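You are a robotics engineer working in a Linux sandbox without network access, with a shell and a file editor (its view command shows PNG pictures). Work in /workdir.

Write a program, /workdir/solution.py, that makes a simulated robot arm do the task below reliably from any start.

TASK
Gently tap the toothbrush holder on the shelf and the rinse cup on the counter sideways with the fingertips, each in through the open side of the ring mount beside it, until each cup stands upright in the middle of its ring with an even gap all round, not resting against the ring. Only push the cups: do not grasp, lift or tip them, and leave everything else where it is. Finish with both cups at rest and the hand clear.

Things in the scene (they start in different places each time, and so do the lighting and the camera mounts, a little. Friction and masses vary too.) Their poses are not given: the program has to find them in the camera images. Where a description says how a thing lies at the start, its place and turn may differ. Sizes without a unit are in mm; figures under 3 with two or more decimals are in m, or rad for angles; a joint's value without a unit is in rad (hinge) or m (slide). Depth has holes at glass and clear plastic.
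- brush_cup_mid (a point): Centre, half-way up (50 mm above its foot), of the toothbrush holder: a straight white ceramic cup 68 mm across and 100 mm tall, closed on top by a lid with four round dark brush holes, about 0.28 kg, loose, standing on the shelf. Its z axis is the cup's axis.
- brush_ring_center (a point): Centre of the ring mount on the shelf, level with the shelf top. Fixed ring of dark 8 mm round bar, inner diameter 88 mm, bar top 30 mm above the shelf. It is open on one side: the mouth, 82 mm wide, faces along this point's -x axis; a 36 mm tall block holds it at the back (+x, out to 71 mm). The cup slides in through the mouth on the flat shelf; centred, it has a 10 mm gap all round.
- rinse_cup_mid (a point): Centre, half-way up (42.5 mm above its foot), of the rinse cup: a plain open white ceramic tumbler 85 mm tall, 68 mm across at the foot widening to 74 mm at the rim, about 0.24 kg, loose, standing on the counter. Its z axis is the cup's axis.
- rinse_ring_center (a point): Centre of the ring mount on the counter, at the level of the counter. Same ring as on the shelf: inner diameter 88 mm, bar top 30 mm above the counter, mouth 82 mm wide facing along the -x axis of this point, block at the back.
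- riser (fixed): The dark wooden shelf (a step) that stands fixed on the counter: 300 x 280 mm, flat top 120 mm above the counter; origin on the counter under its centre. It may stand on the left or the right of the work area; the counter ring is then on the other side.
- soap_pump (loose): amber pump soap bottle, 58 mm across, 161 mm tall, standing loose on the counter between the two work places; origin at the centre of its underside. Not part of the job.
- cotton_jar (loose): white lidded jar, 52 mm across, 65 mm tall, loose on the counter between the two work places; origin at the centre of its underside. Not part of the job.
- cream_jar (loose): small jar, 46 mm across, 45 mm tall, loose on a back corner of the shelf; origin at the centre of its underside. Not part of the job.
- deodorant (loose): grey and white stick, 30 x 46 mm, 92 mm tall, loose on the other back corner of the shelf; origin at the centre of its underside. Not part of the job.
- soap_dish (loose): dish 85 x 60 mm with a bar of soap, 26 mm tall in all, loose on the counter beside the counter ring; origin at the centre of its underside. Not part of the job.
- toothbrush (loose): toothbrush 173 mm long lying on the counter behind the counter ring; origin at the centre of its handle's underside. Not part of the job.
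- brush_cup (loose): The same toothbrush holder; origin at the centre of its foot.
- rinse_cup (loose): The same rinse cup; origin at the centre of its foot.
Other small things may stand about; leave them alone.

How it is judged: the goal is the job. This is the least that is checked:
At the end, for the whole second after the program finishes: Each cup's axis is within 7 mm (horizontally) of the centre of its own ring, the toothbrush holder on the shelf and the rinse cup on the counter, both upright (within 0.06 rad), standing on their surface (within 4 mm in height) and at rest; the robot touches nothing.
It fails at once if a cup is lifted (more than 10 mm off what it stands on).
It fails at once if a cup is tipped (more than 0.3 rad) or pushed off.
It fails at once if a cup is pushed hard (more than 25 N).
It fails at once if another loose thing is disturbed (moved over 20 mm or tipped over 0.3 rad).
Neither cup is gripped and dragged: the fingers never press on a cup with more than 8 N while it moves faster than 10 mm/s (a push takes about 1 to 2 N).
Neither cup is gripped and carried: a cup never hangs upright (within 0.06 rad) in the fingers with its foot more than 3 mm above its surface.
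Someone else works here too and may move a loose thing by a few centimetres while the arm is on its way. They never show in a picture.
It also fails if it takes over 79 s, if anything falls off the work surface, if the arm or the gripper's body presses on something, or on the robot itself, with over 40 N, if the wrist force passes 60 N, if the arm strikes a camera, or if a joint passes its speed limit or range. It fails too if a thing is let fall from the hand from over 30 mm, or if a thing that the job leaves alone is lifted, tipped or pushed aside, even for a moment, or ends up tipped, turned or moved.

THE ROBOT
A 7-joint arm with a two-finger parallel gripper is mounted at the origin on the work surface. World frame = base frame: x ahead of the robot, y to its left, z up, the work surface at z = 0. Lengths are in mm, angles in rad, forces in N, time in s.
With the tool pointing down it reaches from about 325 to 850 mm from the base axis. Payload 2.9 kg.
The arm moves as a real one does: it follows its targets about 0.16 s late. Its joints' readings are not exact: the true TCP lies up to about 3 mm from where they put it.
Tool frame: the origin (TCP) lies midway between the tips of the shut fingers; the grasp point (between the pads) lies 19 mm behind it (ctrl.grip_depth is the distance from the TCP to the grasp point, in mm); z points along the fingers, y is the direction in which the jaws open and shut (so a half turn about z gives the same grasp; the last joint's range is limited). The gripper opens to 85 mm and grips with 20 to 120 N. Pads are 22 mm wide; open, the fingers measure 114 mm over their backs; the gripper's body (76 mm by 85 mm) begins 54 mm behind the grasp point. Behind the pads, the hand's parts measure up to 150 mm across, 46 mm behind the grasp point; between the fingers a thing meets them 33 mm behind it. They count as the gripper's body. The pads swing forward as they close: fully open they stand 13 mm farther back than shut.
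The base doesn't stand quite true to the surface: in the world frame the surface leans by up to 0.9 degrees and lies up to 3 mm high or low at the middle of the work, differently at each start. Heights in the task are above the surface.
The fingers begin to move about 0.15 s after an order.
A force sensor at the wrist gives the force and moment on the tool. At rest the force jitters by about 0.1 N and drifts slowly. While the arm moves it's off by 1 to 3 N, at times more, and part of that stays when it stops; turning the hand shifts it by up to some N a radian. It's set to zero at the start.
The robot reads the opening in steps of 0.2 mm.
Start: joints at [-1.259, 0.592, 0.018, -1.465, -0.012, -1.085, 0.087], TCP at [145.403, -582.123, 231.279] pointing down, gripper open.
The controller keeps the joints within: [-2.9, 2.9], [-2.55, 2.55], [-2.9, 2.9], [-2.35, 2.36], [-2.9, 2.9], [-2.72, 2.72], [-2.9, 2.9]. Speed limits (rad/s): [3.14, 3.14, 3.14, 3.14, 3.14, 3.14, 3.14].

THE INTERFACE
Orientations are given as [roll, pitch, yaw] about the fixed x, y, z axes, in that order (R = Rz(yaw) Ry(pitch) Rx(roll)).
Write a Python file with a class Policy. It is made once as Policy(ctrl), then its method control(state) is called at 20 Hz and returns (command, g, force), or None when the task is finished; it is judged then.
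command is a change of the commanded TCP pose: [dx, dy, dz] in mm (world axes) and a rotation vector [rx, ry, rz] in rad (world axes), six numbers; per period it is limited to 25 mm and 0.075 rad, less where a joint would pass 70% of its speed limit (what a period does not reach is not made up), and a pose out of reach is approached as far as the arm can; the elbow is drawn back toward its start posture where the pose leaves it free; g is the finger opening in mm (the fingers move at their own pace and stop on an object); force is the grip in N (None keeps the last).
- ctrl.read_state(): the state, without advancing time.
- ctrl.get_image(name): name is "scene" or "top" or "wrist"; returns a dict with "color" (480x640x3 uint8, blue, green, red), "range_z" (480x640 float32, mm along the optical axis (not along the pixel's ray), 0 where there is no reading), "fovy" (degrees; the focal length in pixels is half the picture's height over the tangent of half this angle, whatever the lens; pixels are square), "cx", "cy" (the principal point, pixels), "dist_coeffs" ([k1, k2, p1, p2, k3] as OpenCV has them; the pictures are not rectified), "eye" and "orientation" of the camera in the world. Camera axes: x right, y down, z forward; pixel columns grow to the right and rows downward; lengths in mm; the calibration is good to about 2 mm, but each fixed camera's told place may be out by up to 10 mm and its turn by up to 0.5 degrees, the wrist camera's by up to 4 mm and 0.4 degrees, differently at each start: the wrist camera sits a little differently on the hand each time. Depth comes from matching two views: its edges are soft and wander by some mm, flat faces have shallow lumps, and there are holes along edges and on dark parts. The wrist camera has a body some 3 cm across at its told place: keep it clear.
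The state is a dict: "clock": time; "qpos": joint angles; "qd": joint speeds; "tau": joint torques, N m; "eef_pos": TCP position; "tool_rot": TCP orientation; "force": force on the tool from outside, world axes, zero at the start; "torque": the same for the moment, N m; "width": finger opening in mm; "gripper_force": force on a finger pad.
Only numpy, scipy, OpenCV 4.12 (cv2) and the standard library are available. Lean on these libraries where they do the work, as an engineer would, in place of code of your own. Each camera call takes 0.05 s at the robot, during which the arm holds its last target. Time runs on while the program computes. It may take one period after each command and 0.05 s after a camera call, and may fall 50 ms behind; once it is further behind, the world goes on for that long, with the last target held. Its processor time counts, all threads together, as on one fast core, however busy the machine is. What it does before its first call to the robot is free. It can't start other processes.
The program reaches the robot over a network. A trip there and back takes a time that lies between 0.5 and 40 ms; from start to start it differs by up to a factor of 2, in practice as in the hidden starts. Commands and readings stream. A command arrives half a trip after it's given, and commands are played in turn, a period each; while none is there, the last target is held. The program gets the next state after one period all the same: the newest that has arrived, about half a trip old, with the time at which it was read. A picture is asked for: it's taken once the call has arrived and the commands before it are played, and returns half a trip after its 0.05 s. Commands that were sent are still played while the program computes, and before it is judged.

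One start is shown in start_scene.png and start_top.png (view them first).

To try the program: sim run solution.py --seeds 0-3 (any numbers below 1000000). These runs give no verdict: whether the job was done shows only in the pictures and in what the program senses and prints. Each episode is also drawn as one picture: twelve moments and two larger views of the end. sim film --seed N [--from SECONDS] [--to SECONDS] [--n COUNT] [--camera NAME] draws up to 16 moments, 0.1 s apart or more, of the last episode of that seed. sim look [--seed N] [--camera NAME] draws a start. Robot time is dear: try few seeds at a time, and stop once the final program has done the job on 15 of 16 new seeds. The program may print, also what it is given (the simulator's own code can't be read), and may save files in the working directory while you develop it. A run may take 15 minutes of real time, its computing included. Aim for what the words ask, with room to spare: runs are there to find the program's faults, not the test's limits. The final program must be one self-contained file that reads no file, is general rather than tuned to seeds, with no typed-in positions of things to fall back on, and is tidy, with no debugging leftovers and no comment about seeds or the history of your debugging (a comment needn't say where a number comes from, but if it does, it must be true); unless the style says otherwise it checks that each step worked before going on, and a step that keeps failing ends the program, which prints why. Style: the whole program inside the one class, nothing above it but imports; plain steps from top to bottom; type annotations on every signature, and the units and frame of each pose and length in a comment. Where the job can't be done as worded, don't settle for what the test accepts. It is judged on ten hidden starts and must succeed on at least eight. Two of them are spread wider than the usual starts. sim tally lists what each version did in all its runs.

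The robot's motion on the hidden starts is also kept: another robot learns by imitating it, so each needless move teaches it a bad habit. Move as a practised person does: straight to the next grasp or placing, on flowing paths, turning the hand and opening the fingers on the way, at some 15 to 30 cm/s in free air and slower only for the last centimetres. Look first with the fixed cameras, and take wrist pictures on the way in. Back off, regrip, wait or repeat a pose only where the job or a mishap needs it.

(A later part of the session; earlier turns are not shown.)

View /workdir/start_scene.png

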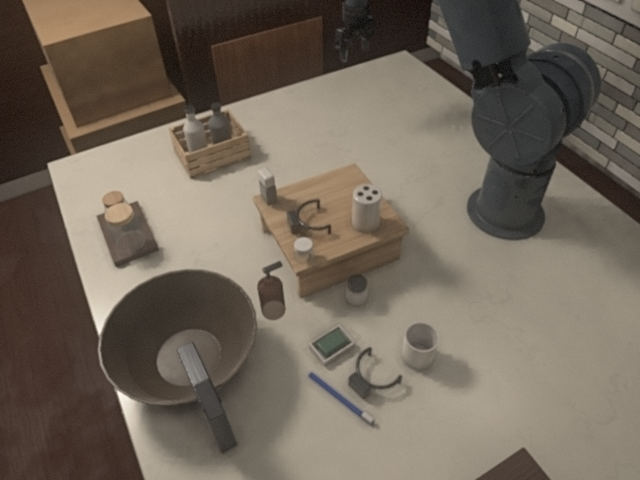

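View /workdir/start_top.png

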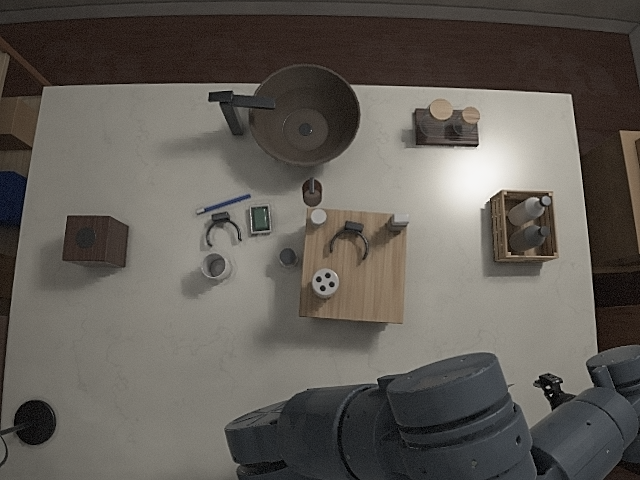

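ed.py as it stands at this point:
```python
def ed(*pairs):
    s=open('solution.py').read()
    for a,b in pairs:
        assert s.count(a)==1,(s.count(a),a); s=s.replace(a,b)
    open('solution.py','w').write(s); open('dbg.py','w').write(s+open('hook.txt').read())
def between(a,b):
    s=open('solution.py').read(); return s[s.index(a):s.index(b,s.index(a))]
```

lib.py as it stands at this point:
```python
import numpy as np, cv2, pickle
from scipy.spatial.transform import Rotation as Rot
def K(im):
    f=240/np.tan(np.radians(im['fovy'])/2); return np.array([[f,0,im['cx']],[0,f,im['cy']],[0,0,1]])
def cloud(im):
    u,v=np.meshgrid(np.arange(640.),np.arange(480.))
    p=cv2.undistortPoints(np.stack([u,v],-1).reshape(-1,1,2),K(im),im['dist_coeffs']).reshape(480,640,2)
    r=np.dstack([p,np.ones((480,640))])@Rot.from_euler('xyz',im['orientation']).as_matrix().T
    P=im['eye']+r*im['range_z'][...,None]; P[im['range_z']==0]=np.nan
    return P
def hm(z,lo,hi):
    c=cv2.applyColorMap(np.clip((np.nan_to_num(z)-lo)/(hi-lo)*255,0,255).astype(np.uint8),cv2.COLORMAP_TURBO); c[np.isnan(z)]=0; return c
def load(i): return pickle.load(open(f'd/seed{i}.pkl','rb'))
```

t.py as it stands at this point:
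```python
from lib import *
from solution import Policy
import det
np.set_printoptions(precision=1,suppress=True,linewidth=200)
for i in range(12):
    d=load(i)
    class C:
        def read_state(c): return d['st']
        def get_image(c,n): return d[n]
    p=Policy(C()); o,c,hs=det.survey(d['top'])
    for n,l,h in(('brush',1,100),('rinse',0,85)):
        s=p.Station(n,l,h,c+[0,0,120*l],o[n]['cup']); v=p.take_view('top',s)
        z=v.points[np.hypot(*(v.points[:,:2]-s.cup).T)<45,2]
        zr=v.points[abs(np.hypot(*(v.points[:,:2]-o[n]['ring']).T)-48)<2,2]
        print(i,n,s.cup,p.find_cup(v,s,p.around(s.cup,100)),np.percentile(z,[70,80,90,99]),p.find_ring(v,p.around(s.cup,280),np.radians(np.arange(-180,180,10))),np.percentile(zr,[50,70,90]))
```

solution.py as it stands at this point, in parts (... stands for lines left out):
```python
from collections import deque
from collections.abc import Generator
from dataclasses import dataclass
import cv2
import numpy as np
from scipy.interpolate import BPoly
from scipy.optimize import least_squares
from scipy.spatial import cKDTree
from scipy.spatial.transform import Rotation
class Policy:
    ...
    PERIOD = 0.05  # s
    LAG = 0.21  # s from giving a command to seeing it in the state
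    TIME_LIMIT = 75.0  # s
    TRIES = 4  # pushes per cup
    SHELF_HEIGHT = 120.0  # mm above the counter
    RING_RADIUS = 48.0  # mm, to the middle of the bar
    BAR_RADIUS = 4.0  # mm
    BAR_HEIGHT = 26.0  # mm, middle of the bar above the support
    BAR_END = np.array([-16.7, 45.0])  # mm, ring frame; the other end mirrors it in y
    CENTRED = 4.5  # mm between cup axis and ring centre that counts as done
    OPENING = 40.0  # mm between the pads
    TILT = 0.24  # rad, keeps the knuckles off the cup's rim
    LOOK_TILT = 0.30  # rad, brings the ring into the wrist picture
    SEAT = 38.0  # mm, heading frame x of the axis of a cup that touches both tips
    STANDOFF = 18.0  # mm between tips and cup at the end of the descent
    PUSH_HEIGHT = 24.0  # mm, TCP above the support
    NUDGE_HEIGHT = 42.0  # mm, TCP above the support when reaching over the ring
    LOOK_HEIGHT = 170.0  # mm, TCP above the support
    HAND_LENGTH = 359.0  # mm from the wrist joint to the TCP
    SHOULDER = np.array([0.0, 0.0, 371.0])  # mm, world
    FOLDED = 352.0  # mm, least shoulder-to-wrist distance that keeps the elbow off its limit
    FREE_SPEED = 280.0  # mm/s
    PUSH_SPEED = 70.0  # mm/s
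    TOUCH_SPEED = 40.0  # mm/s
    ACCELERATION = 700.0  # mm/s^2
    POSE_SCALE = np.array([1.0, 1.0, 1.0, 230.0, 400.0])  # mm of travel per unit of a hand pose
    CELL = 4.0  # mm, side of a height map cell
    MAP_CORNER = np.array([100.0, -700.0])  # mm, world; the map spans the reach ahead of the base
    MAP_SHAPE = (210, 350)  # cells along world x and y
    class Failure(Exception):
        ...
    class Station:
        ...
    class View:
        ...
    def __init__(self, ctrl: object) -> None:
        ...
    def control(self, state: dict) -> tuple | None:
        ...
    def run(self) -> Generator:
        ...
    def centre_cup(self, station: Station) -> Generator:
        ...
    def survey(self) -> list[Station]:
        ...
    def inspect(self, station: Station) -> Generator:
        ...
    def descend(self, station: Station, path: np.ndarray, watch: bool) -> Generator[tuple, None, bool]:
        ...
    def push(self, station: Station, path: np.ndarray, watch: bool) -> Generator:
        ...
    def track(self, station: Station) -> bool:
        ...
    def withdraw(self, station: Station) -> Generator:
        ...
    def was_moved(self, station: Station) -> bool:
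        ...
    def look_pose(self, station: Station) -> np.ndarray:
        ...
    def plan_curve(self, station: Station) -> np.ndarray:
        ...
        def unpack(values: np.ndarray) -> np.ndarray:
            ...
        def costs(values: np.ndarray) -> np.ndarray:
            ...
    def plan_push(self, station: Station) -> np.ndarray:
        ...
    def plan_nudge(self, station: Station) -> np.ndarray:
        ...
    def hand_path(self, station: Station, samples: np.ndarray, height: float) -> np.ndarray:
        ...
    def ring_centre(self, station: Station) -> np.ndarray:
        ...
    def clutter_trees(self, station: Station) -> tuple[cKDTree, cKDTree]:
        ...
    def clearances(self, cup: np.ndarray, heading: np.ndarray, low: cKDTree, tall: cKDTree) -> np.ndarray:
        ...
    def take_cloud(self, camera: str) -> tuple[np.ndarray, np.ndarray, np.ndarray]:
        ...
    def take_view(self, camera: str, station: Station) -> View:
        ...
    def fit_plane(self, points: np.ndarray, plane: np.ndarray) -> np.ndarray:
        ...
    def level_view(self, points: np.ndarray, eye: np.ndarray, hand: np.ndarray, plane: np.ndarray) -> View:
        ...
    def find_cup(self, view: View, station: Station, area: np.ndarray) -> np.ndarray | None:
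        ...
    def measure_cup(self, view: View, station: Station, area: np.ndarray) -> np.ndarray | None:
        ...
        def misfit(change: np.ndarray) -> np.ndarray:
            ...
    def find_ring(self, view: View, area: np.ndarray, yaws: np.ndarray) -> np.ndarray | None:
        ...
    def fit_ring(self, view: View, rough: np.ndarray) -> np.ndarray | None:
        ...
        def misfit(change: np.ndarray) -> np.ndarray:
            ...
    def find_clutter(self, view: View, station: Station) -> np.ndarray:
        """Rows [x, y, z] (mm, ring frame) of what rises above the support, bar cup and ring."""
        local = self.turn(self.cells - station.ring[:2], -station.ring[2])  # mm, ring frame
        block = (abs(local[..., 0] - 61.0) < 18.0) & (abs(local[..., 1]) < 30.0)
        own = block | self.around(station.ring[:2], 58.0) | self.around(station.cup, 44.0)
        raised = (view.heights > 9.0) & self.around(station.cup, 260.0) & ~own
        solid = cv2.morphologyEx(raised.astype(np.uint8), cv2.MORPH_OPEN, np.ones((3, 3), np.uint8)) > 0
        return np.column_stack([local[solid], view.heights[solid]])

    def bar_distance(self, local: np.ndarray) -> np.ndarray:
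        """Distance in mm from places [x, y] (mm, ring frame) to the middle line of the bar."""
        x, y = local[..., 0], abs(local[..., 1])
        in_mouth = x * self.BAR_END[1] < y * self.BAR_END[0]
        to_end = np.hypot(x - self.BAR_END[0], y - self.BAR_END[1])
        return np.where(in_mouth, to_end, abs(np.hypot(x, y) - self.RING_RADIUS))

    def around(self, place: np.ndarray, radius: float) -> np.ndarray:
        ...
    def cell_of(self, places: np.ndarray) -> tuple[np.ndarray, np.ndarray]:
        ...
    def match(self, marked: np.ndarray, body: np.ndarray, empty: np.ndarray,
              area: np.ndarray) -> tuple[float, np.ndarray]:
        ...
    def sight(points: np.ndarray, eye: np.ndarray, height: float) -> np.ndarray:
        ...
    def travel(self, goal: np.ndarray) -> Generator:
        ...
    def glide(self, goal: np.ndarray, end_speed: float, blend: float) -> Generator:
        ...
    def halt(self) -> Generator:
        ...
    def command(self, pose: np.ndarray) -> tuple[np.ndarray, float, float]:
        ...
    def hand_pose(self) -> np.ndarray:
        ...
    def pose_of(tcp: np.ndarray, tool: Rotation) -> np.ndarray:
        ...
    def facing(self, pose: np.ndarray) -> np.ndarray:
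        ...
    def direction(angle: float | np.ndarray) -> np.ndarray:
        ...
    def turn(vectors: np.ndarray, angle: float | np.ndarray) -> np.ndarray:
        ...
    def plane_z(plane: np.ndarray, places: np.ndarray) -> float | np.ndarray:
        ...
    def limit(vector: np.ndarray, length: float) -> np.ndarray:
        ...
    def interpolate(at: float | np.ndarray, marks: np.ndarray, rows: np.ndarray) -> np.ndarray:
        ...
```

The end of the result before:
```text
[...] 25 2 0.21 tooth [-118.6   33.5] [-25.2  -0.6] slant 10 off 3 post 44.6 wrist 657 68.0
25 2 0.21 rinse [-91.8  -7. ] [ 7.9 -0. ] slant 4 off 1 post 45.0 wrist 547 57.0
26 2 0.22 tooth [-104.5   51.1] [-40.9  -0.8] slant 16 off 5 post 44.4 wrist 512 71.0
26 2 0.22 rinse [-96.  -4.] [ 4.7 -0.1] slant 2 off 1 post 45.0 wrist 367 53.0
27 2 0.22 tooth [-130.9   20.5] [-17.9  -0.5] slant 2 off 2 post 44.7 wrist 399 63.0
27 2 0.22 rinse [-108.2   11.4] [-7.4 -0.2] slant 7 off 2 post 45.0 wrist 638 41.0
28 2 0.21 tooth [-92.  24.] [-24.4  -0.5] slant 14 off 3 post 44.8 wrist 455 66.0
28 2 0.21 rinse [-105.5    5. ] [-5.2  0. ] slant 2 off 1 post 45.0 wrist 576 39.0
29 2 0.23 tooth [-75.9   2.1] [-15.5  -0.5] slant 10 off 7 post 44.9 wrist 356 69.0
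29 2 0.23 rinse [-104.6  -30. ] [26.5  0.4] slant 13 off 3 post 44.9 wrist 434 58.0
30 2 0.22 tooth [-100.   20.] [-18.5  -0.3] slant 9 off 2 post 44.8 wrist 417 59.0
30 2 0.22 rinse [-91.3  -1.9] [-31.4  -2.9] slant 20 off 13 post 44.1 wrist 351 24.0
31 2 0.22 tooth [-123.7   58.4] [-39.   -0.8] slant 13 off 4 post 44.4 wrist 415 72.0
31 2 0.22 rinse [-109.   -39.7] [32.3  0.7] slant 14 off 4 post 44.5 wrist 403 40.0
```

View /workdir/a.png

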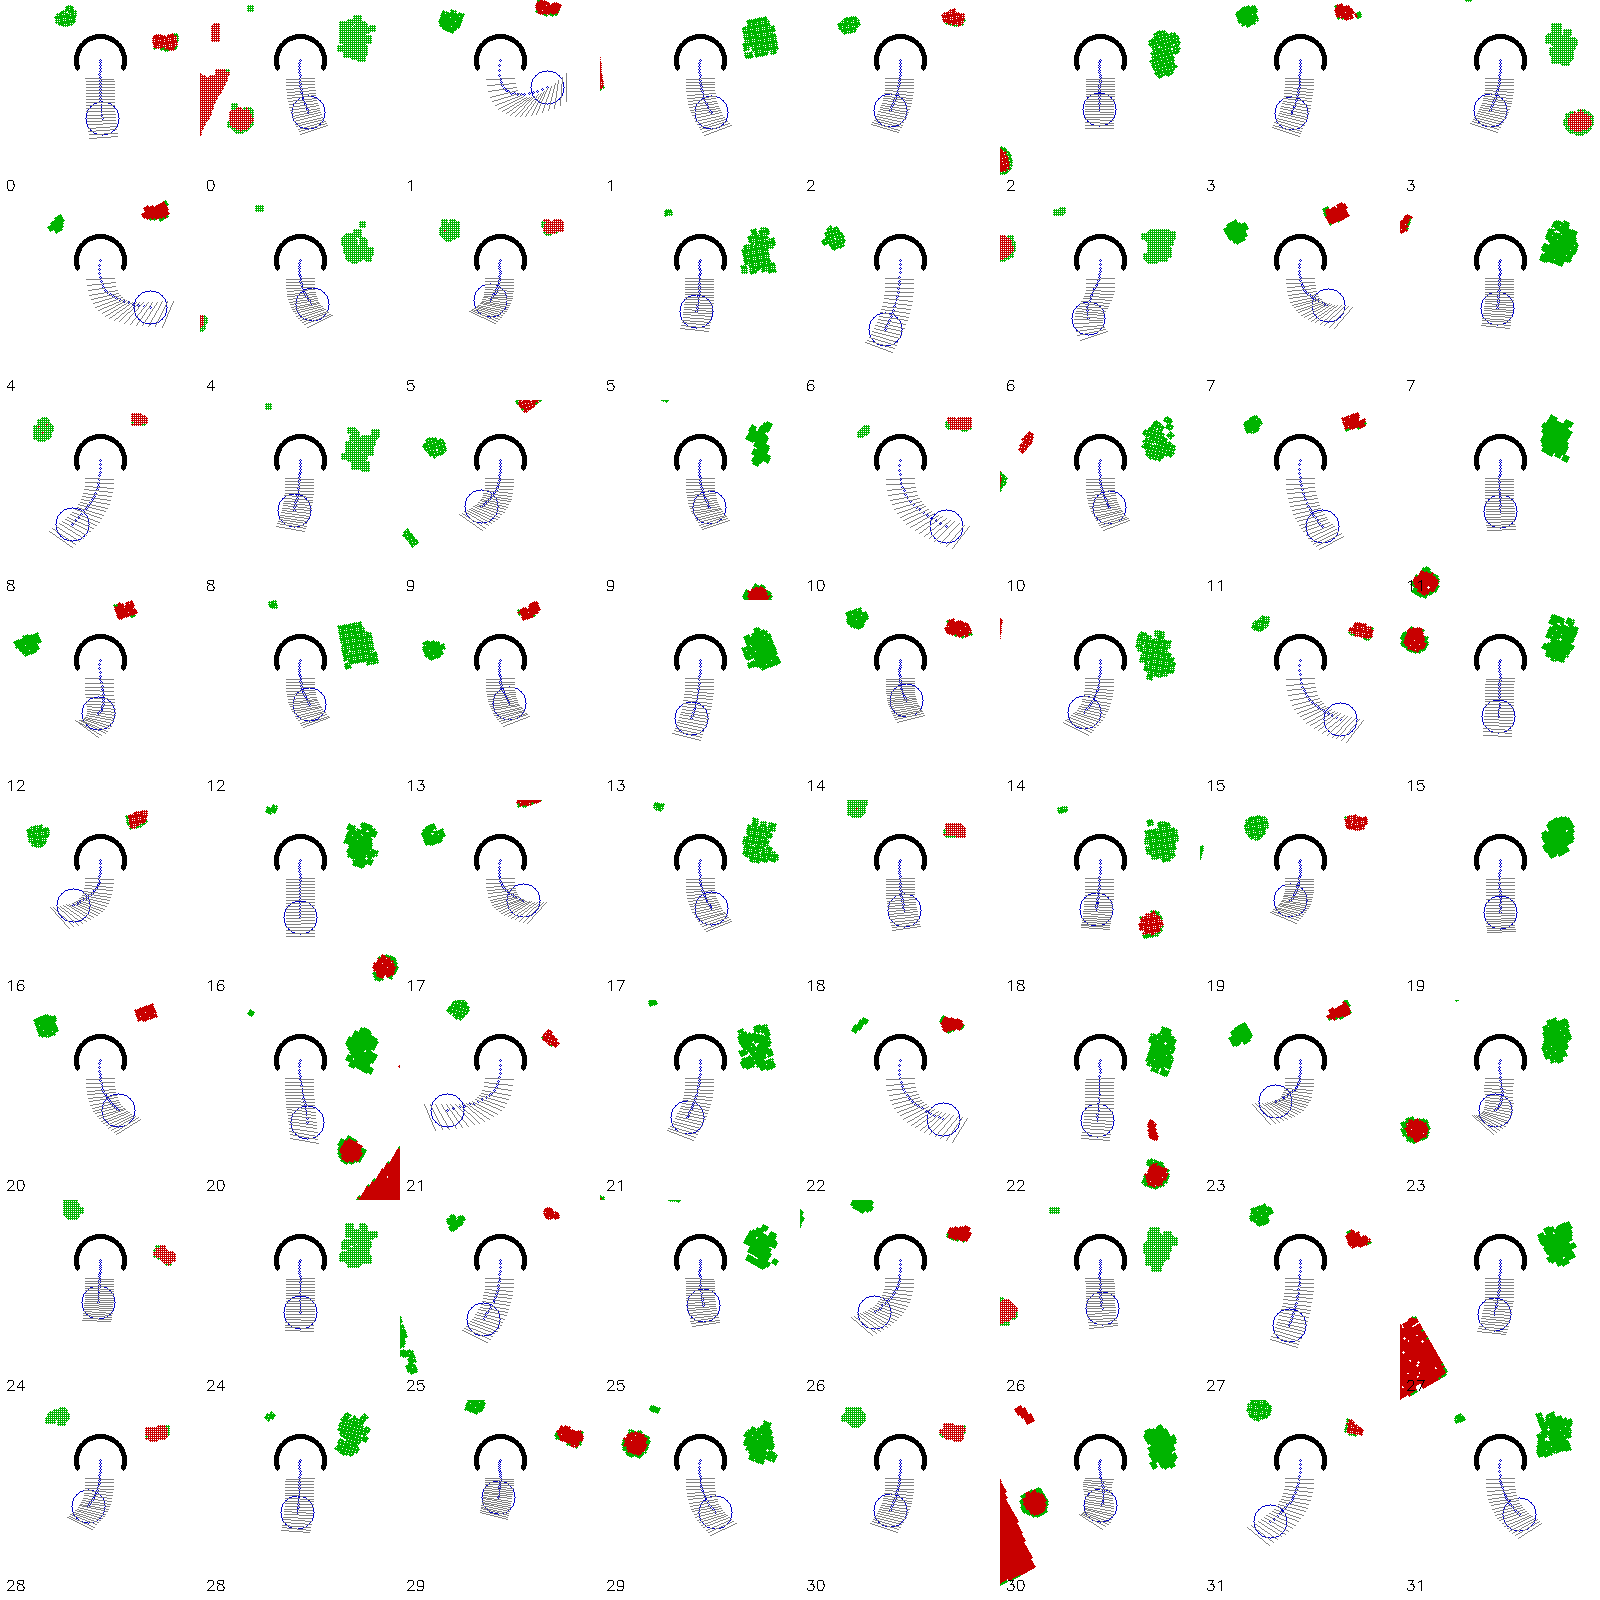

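```bash
cd /workdir; cat > e2.py <<'E'
from ed import *
ed((between('        raised = (view.heights > 9.0)','    def bar_distance'),'''        heights = np.nan_to_num(view.heights) * (self.around(station.cup, 260.0) & ~own)
        for operation in (cv2.MORPH_CLOSE, cv2.MORPH_OPEN):  # fill gaps, drop specks
            heights = cv2.morphologyEx(heights, operation, np.ones((3, 3), np.uint8))
        # The clear soap bottle has no depth below its pump head: give the head the bottle's width.
        heads = heights * (heights > self.SHELF_HEIGHT + 15.0)
        heights = np.maximum(heights, cv2.dilate(heads, cv2.getStructuringElement(cv2.MORPH_ELLIPSE, (11, 11))))
        return np.column_stack([local[heights > 9.0], heights[heights > 9.0]])

'''))
E
python3 e2.py; sim run dbg.py --seeds 0-1
```

```text
seed 0: ran (18.17 s, 0.25 s of it while the program computed)
  peaks (forces smoothed over 0.04 s; joint_speed as a share of its limit): {'wrist_N': 2.2, 'joint_speed': 0.45}
  printed:
    2.9 inspect x1 [-104.  -16.] -> [-101.1  -11.6] ring [ 572.6 -146.     4. ]
       plan head [18.4  0.5] clear [ 40.6  64.3  56.1  38.6 110.2]
         track [-88.5  -6.6] cam [-1.8 -1. ] dring [-1.  -2.2  0.1]
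         track [-62.8  -1.9] cam [-2.1 -1. ] dring [ 0.8 -0.1  0. ]
         track [-35.  -0.] cam [-2.5 -1.1] dring [ 0.1  0.2 -0. ]
       push F 1.9 pad 0.3 maxerr [7.  3.1 2.3] enderr [-0.7 -1.1] trim [-0.8 -0.1  0.3 -0.2  0. ] roll 0.2
    8.6 inspect x1 [0. 0.] -> [0.3 1. ] ring [ 572.2 -146.7    5. ]
    The rinse cup stands 1.0 mm from its ring's centre.
    10.4 inspect x1 [-117.    -4.4] -> [-115.2   -3.3] ring [515.2 174.7  -9.9]
       plan head [ 4.2 -0.1] clear [ 62.4 110.7  94.8 137.3  84.2]
         track [-100.2   -2.8] cam [-3.1 -1.2] dring [-0.3 -0.8 -0.5]
         track [-74.2  -0.3] cam [-2.9 -1. ] dring [ 1.1 -1.  -0.2]
         track [-46.   -0.1] cam [-3.  -1.1] dring [0.3 0.1 0. ]
       push F 2.6 pad 1.0 maxerr [2.1 5.  1.5] enderr [-0.5  0.4] trim [-1.1 -0.3  0.2 -0.   0. ] roll 0.0
    16.5 inspect x1 [0. 0.] -> [-1.7 -0.2] ring [515.9 174.2 -10.4]
    The toothbrush holder stands 1.7 mm from its ring's centre.
    recheck 1 [-4.3 -3.6]
    Both cups are centred.
    KEY 41781 t 16.85 qmax 1.26 0.77 0.48 2.23 0.42 1.08 1.13
seed 1: ran (21.9 s, 0.25 s of it while the program computed)
  peaks (forces smoothed over 0.04 s; joint_speed as a share of its limit): {'wrist_N': 2.7, 'joint_speed': 0.44}
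  printed:
    4.0 inspect x1 [-55.7 -94.6] -> [-57.2 -98.1] ring [ 657.3 -178.2   20.5]
       plan head [85.4  1.9] clear [  8.7  48.8   6.7 161.7  95.1]
         track [-61.5 -88.7] cam [-0.5  0.2] dring [-0.3 -0.1  0. ]
         track [-69.7 -66.4] cam [-2.2  3. ] dring [0. 0. 0.]
         track [-69.5 -44.9] cam [-2.6  3. ] dring [0. 0. 0.]
         track [-66.8 -26.4] cam [-2.7  3. ] dring [-1.2 -0.1  0. ]
         track [-60.  -12.7] cam [-3.1  3. ] dring [0.1 0.5 0. ]
         track [-43.5  -2.6] cam [-3.   3.1] dring [ 0.   0.6 -0. ]
       push F 2.8 pad 0.7 maxerr [3.4 4.  5.1] enderr [-0.1 -0.6] trim [ 0.3 -3.8 10.1 -0.3  1.1] roll 0.1
    11.2 inspect x1 [0. 0.] -> [0.7 1. ] ring [ 655.9 -175.8   18.5]
    The toothbrush holder stands 1.2 mm from its ring's centre.
    13.9 inspect x1 [-105.7  -22.7] -> [-106.3  -18.1] ring [503.1 330.7  -9.6]
       plan head [-20.7  24.3] clear [  0.    0.   43.5 166.4 233.9]
         track [-105.7  -13.2] cam [-0.3  2.8] dring [ 2.9 -1.5  5.7]
         track [-97.4 -29.2] cam [-1.3  1.4] dring [-3.6 -0.6 -4. ]
         track [-91.  -34.8] cam [-1.7  2.1] dring [-2.5  0.4 -0. ]
         track [-79.  -31.7] cam [-2.1  2. ] dring [0. 0. 0.]
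         track [-52.4  -9.7] cam [-2.   2.2] dring [ 2.2 -1.4 -0. ]
       push F 2.2 pad 0.4 maxerr [3.6 3.8 4. ] enderr [ 0.4 -2.2] trim [ 0.4 -3.9  8.4 -0.1  1. ] roll 0.0
    20.2 inspect x1 [0. 0.] -> [ 1.9 -2.7] ring [500.7 329.   -9.7]
    The rinse cup stands 3.3 mm from its ring's centre.
    recheck 1 [-3.8  1.3]
    Both cups are centred.
    KEY 34893 t 20.5833 qmax 1.41 1.00 0.83 2.20 0.41 1.86 2.17
seed 0 drawn, picture: /workdir/pics/film_35_0.png
seed 1 drawn, picture: /workdir/pics/film_35_1.png
2 run
```

```bash
cd /workdir; cat > rp.py <<'E'
from lib import *
from solution import Policy
import sys,time
np.set_printoptions(precision=1,suppress=True,linewidth=200)
def replay(key):
    L,I,M=pickle.load(open(f'd/r{key}.pkl','rb'))
    class C:
        k=0
        def read_state(c): return L[0][1]
        def get_image(c,n): return I[c.k][3]
    c=C(); p=Policy(c)
    for k,sv in M:
        c.k=k; s=p.Station(**sv); yield p,s,p.take_view(I[k][0],s),I[k]
if __name__=='__main__':
    T=[]
    for p,s,v,(n,ph,t,im) in replay(sys.argv[1]):
        if n!='wrist': continue
        if ph=='inspect':
            s.cup=p.measure_cup(v,s,p.around(s.cup,120)); s.ring=p.fit_ring(v,p.find_ring(v,p.around(s.ring[:2],40),s.ring[2]+np.radians(np.arange(-21,22,7))))
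            cl=p.find_clutter(v,s); print(t,cl[(np.hypot(*cl[:,:2].T)<170)&(cl[:,0]<-30)][:8])
            H=hm(v.heights,-10,130); H[p.cell_of(s.ring[:2]+p.turn(cl[:,:2],s.ring[2]))]=255
            i,j=[int(x[0]) for x in p.cell_of(s.cup[None])]
            T.append(np.hstack([im['color'],hm(cloud(im)[...,2],-20,340),cv2.resize(H[i-60:i+60,j-60:j+60][::-1,::-1],(480,480),interpolation=0)]))
    cv2.imwrite('w.png',np.vstack(T))
E
python3 rp.py 34893
```

View /workdir/w.png

View /workdir/pics/film_35_1.png

```text
4.0333 []
11.1583 []
13.9333 []
20.2417 []
```

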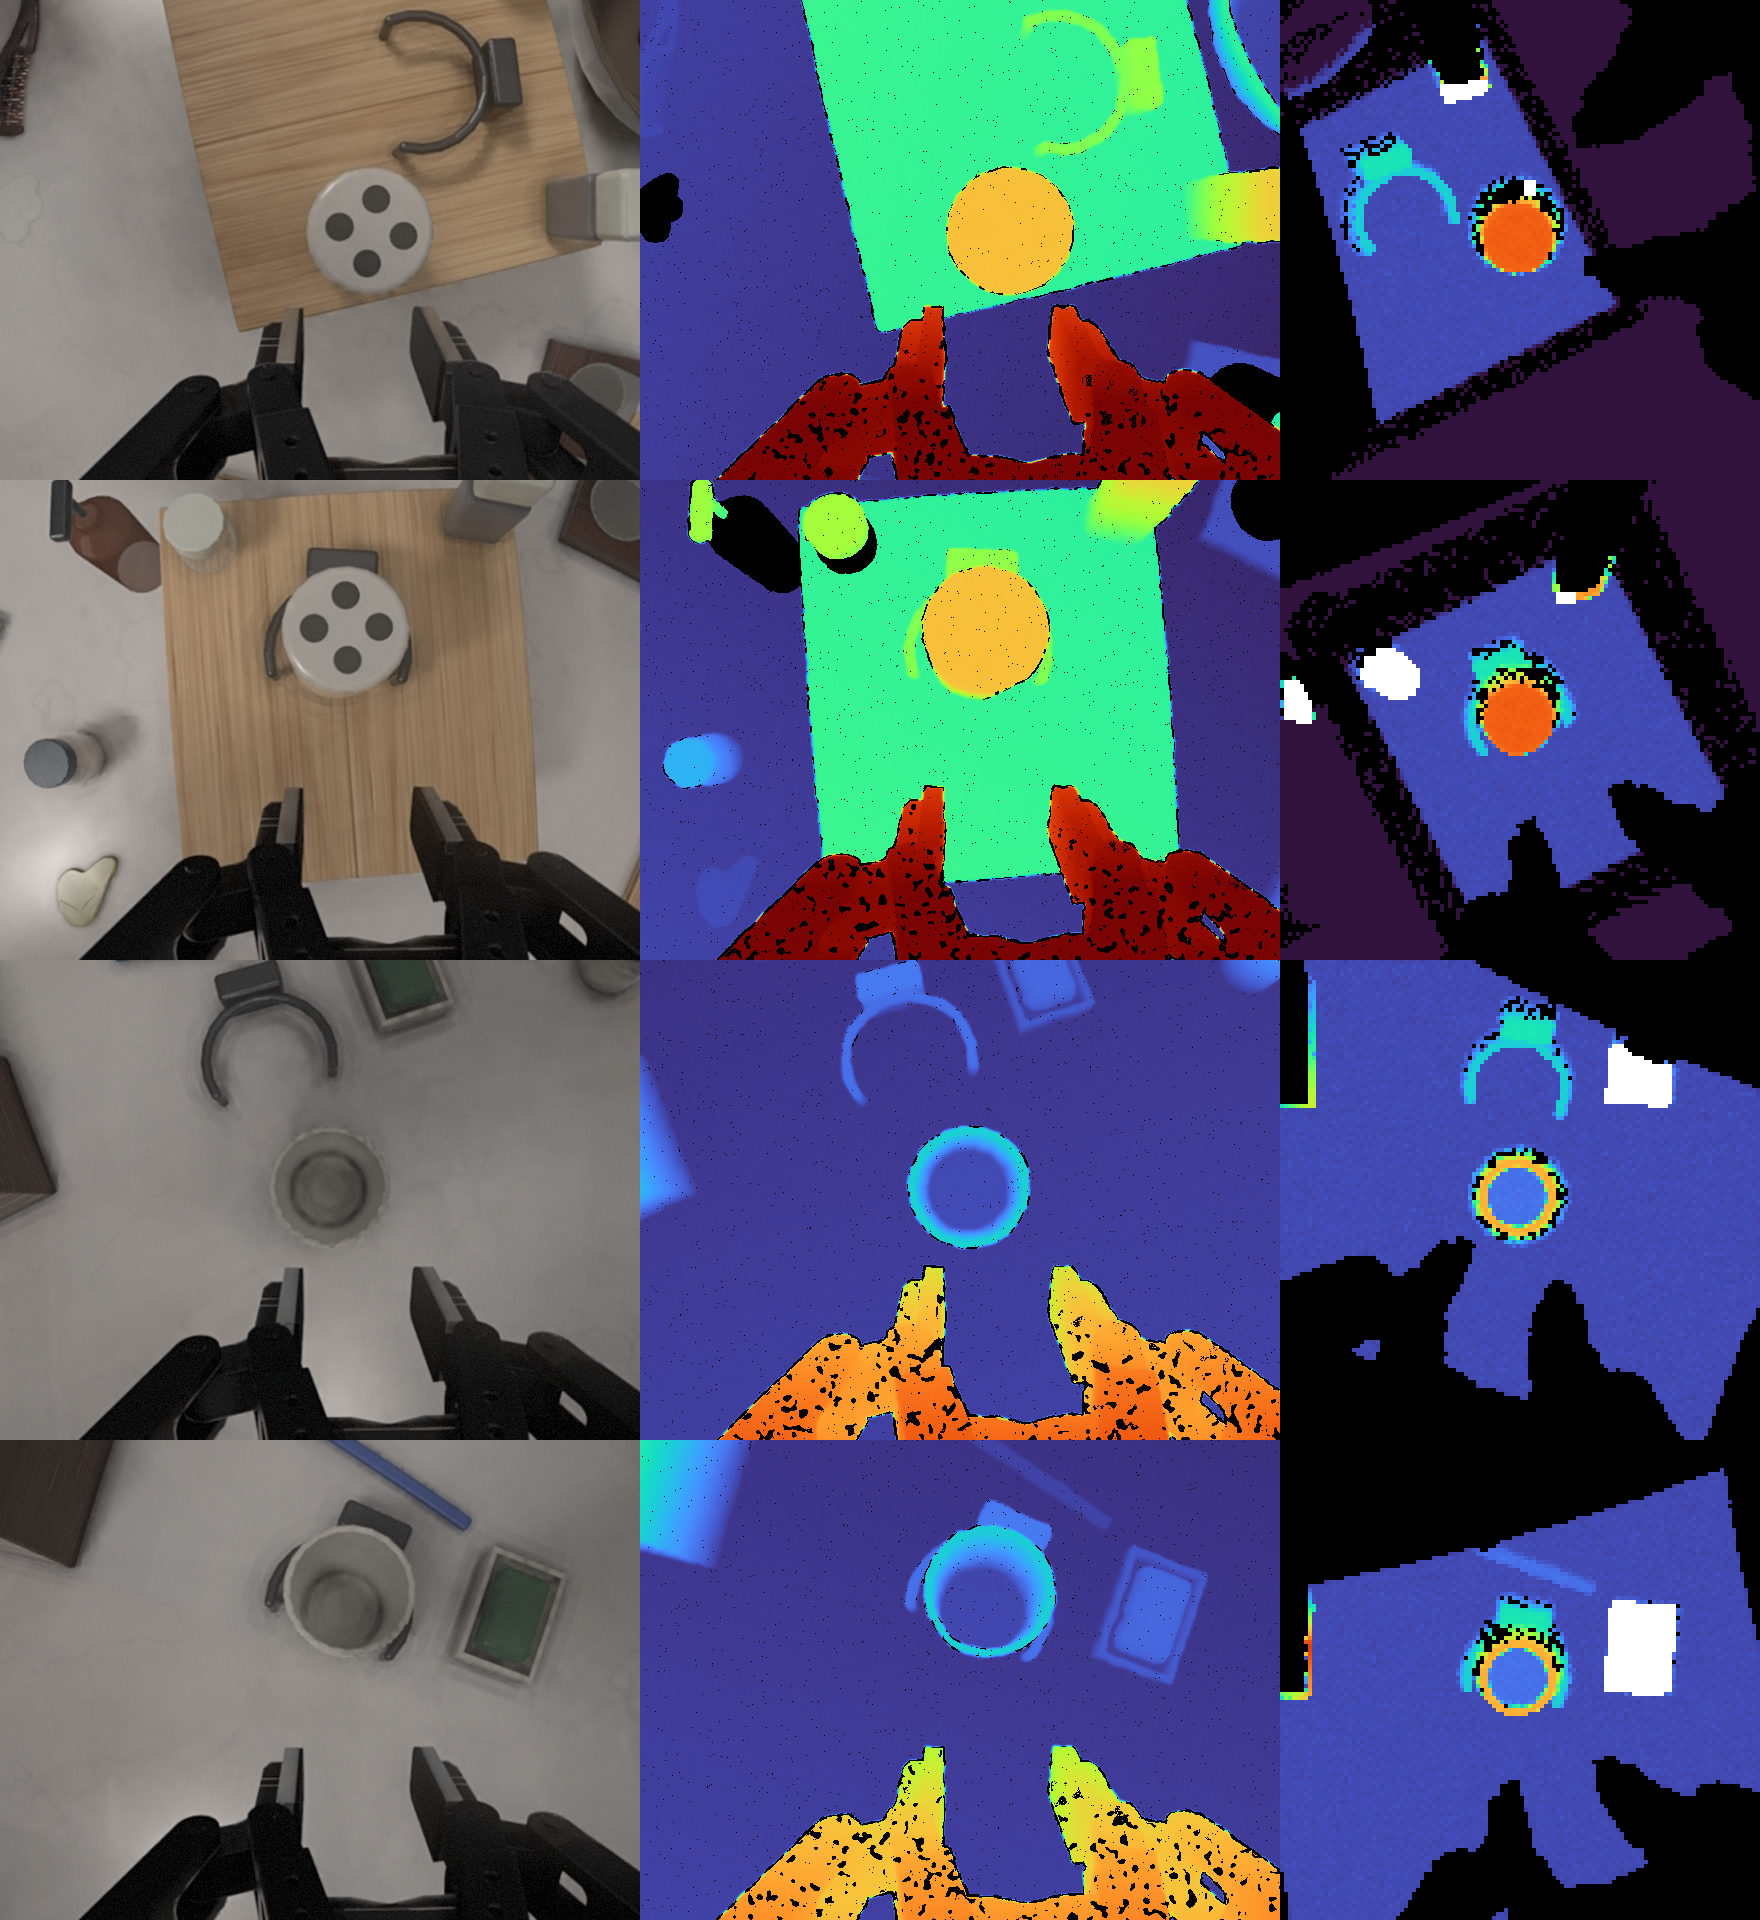

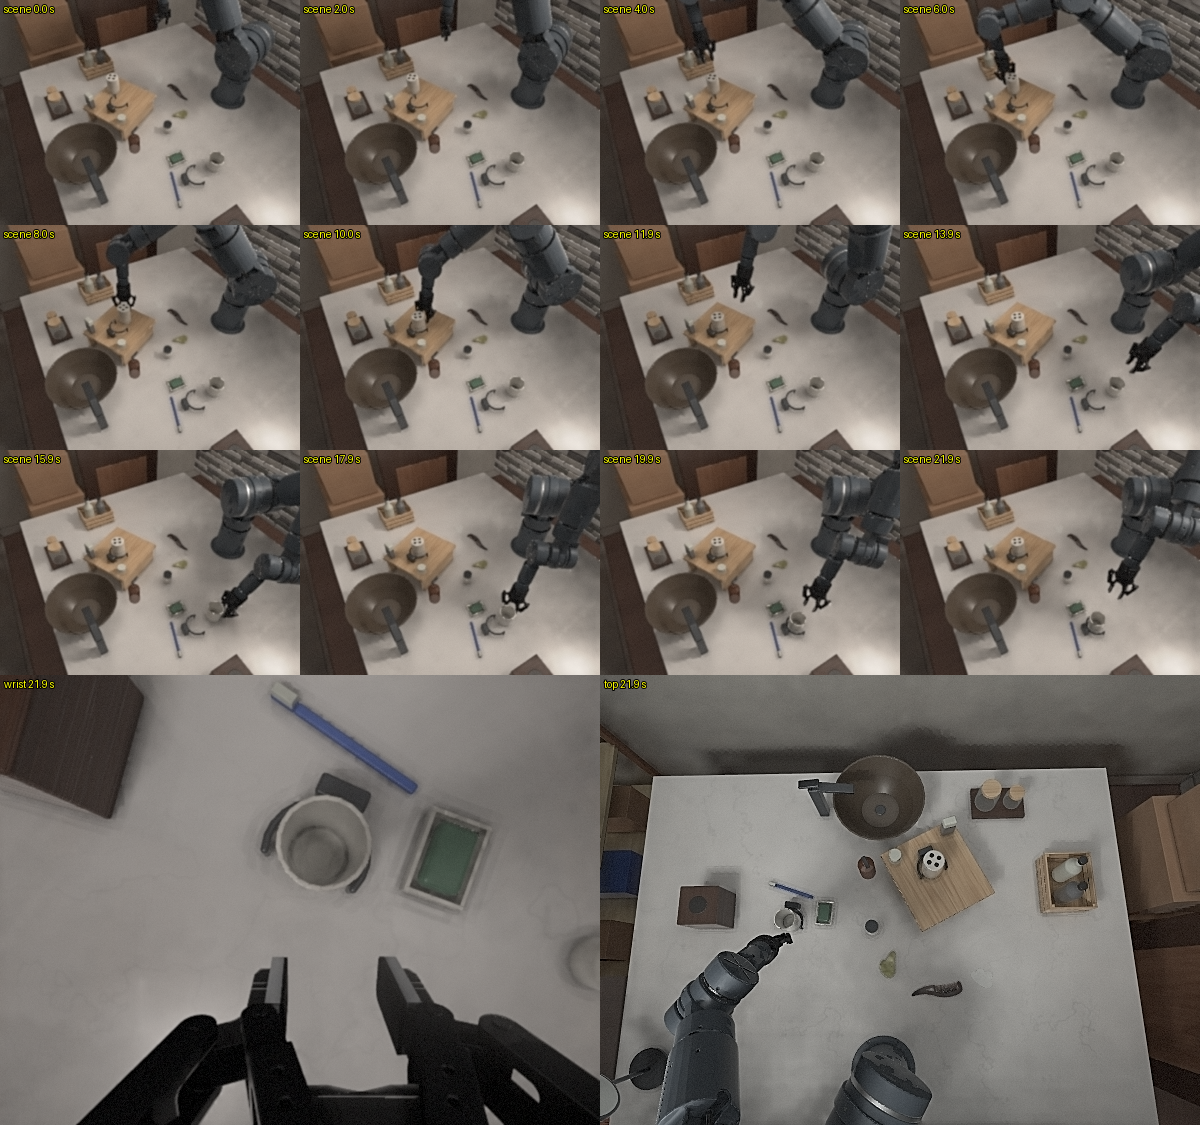

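```bash
cd /workdir; cat > t.py <<'E'
from rp import *
T=[]
for key in sys.argv[1:]:
  for p,s,v,(n,ph,t,im) in replay(key):
    if n!='wrist': continue
    r=s.ring
    if ph=='inspect': r=p.find_ring(v,p.around(s.ring[:2],40),s.ring[2]+np.radians(np.arange(-21,22,7)))
    f=p.fit_ring(v,r); r=r if f is None else f
    P=v.points[v.points[:,2]<34]; l=p.turn(p.sight(P,v.eye,26)-r[:2],-r[2]); m=(abs(l)<64).all(1)
    I=np.zeros((260,260,3),np.uint8); ij=(130-2*l[m]).astype(int); I[ij[:,0],ij[:,1]]=hm(P[m,2][None],-5,35)[0]; I=cv2.dilate(I,np.ones((3,3),np.uint8))
    g=(130-np.moveaxis(np.indices((260,260)),0,-1)-.5)/2; I[abs(p.bar_distance(g)-4)<.25]=255
    cv2.putText(I,'%s %.1f %s'%(ph,t,f is not None),(3,250),0,.5,(255,255,255)); T.append(I)
while len(T)%7: T.append(T[0]*0)
cv2.imwrite('w.png',np.vstack([np.hstack(T[i:i+7]) for i in range(0,len(T),7)]))
E
python3 t.py 41781 34893
```

View /workdir/w.png

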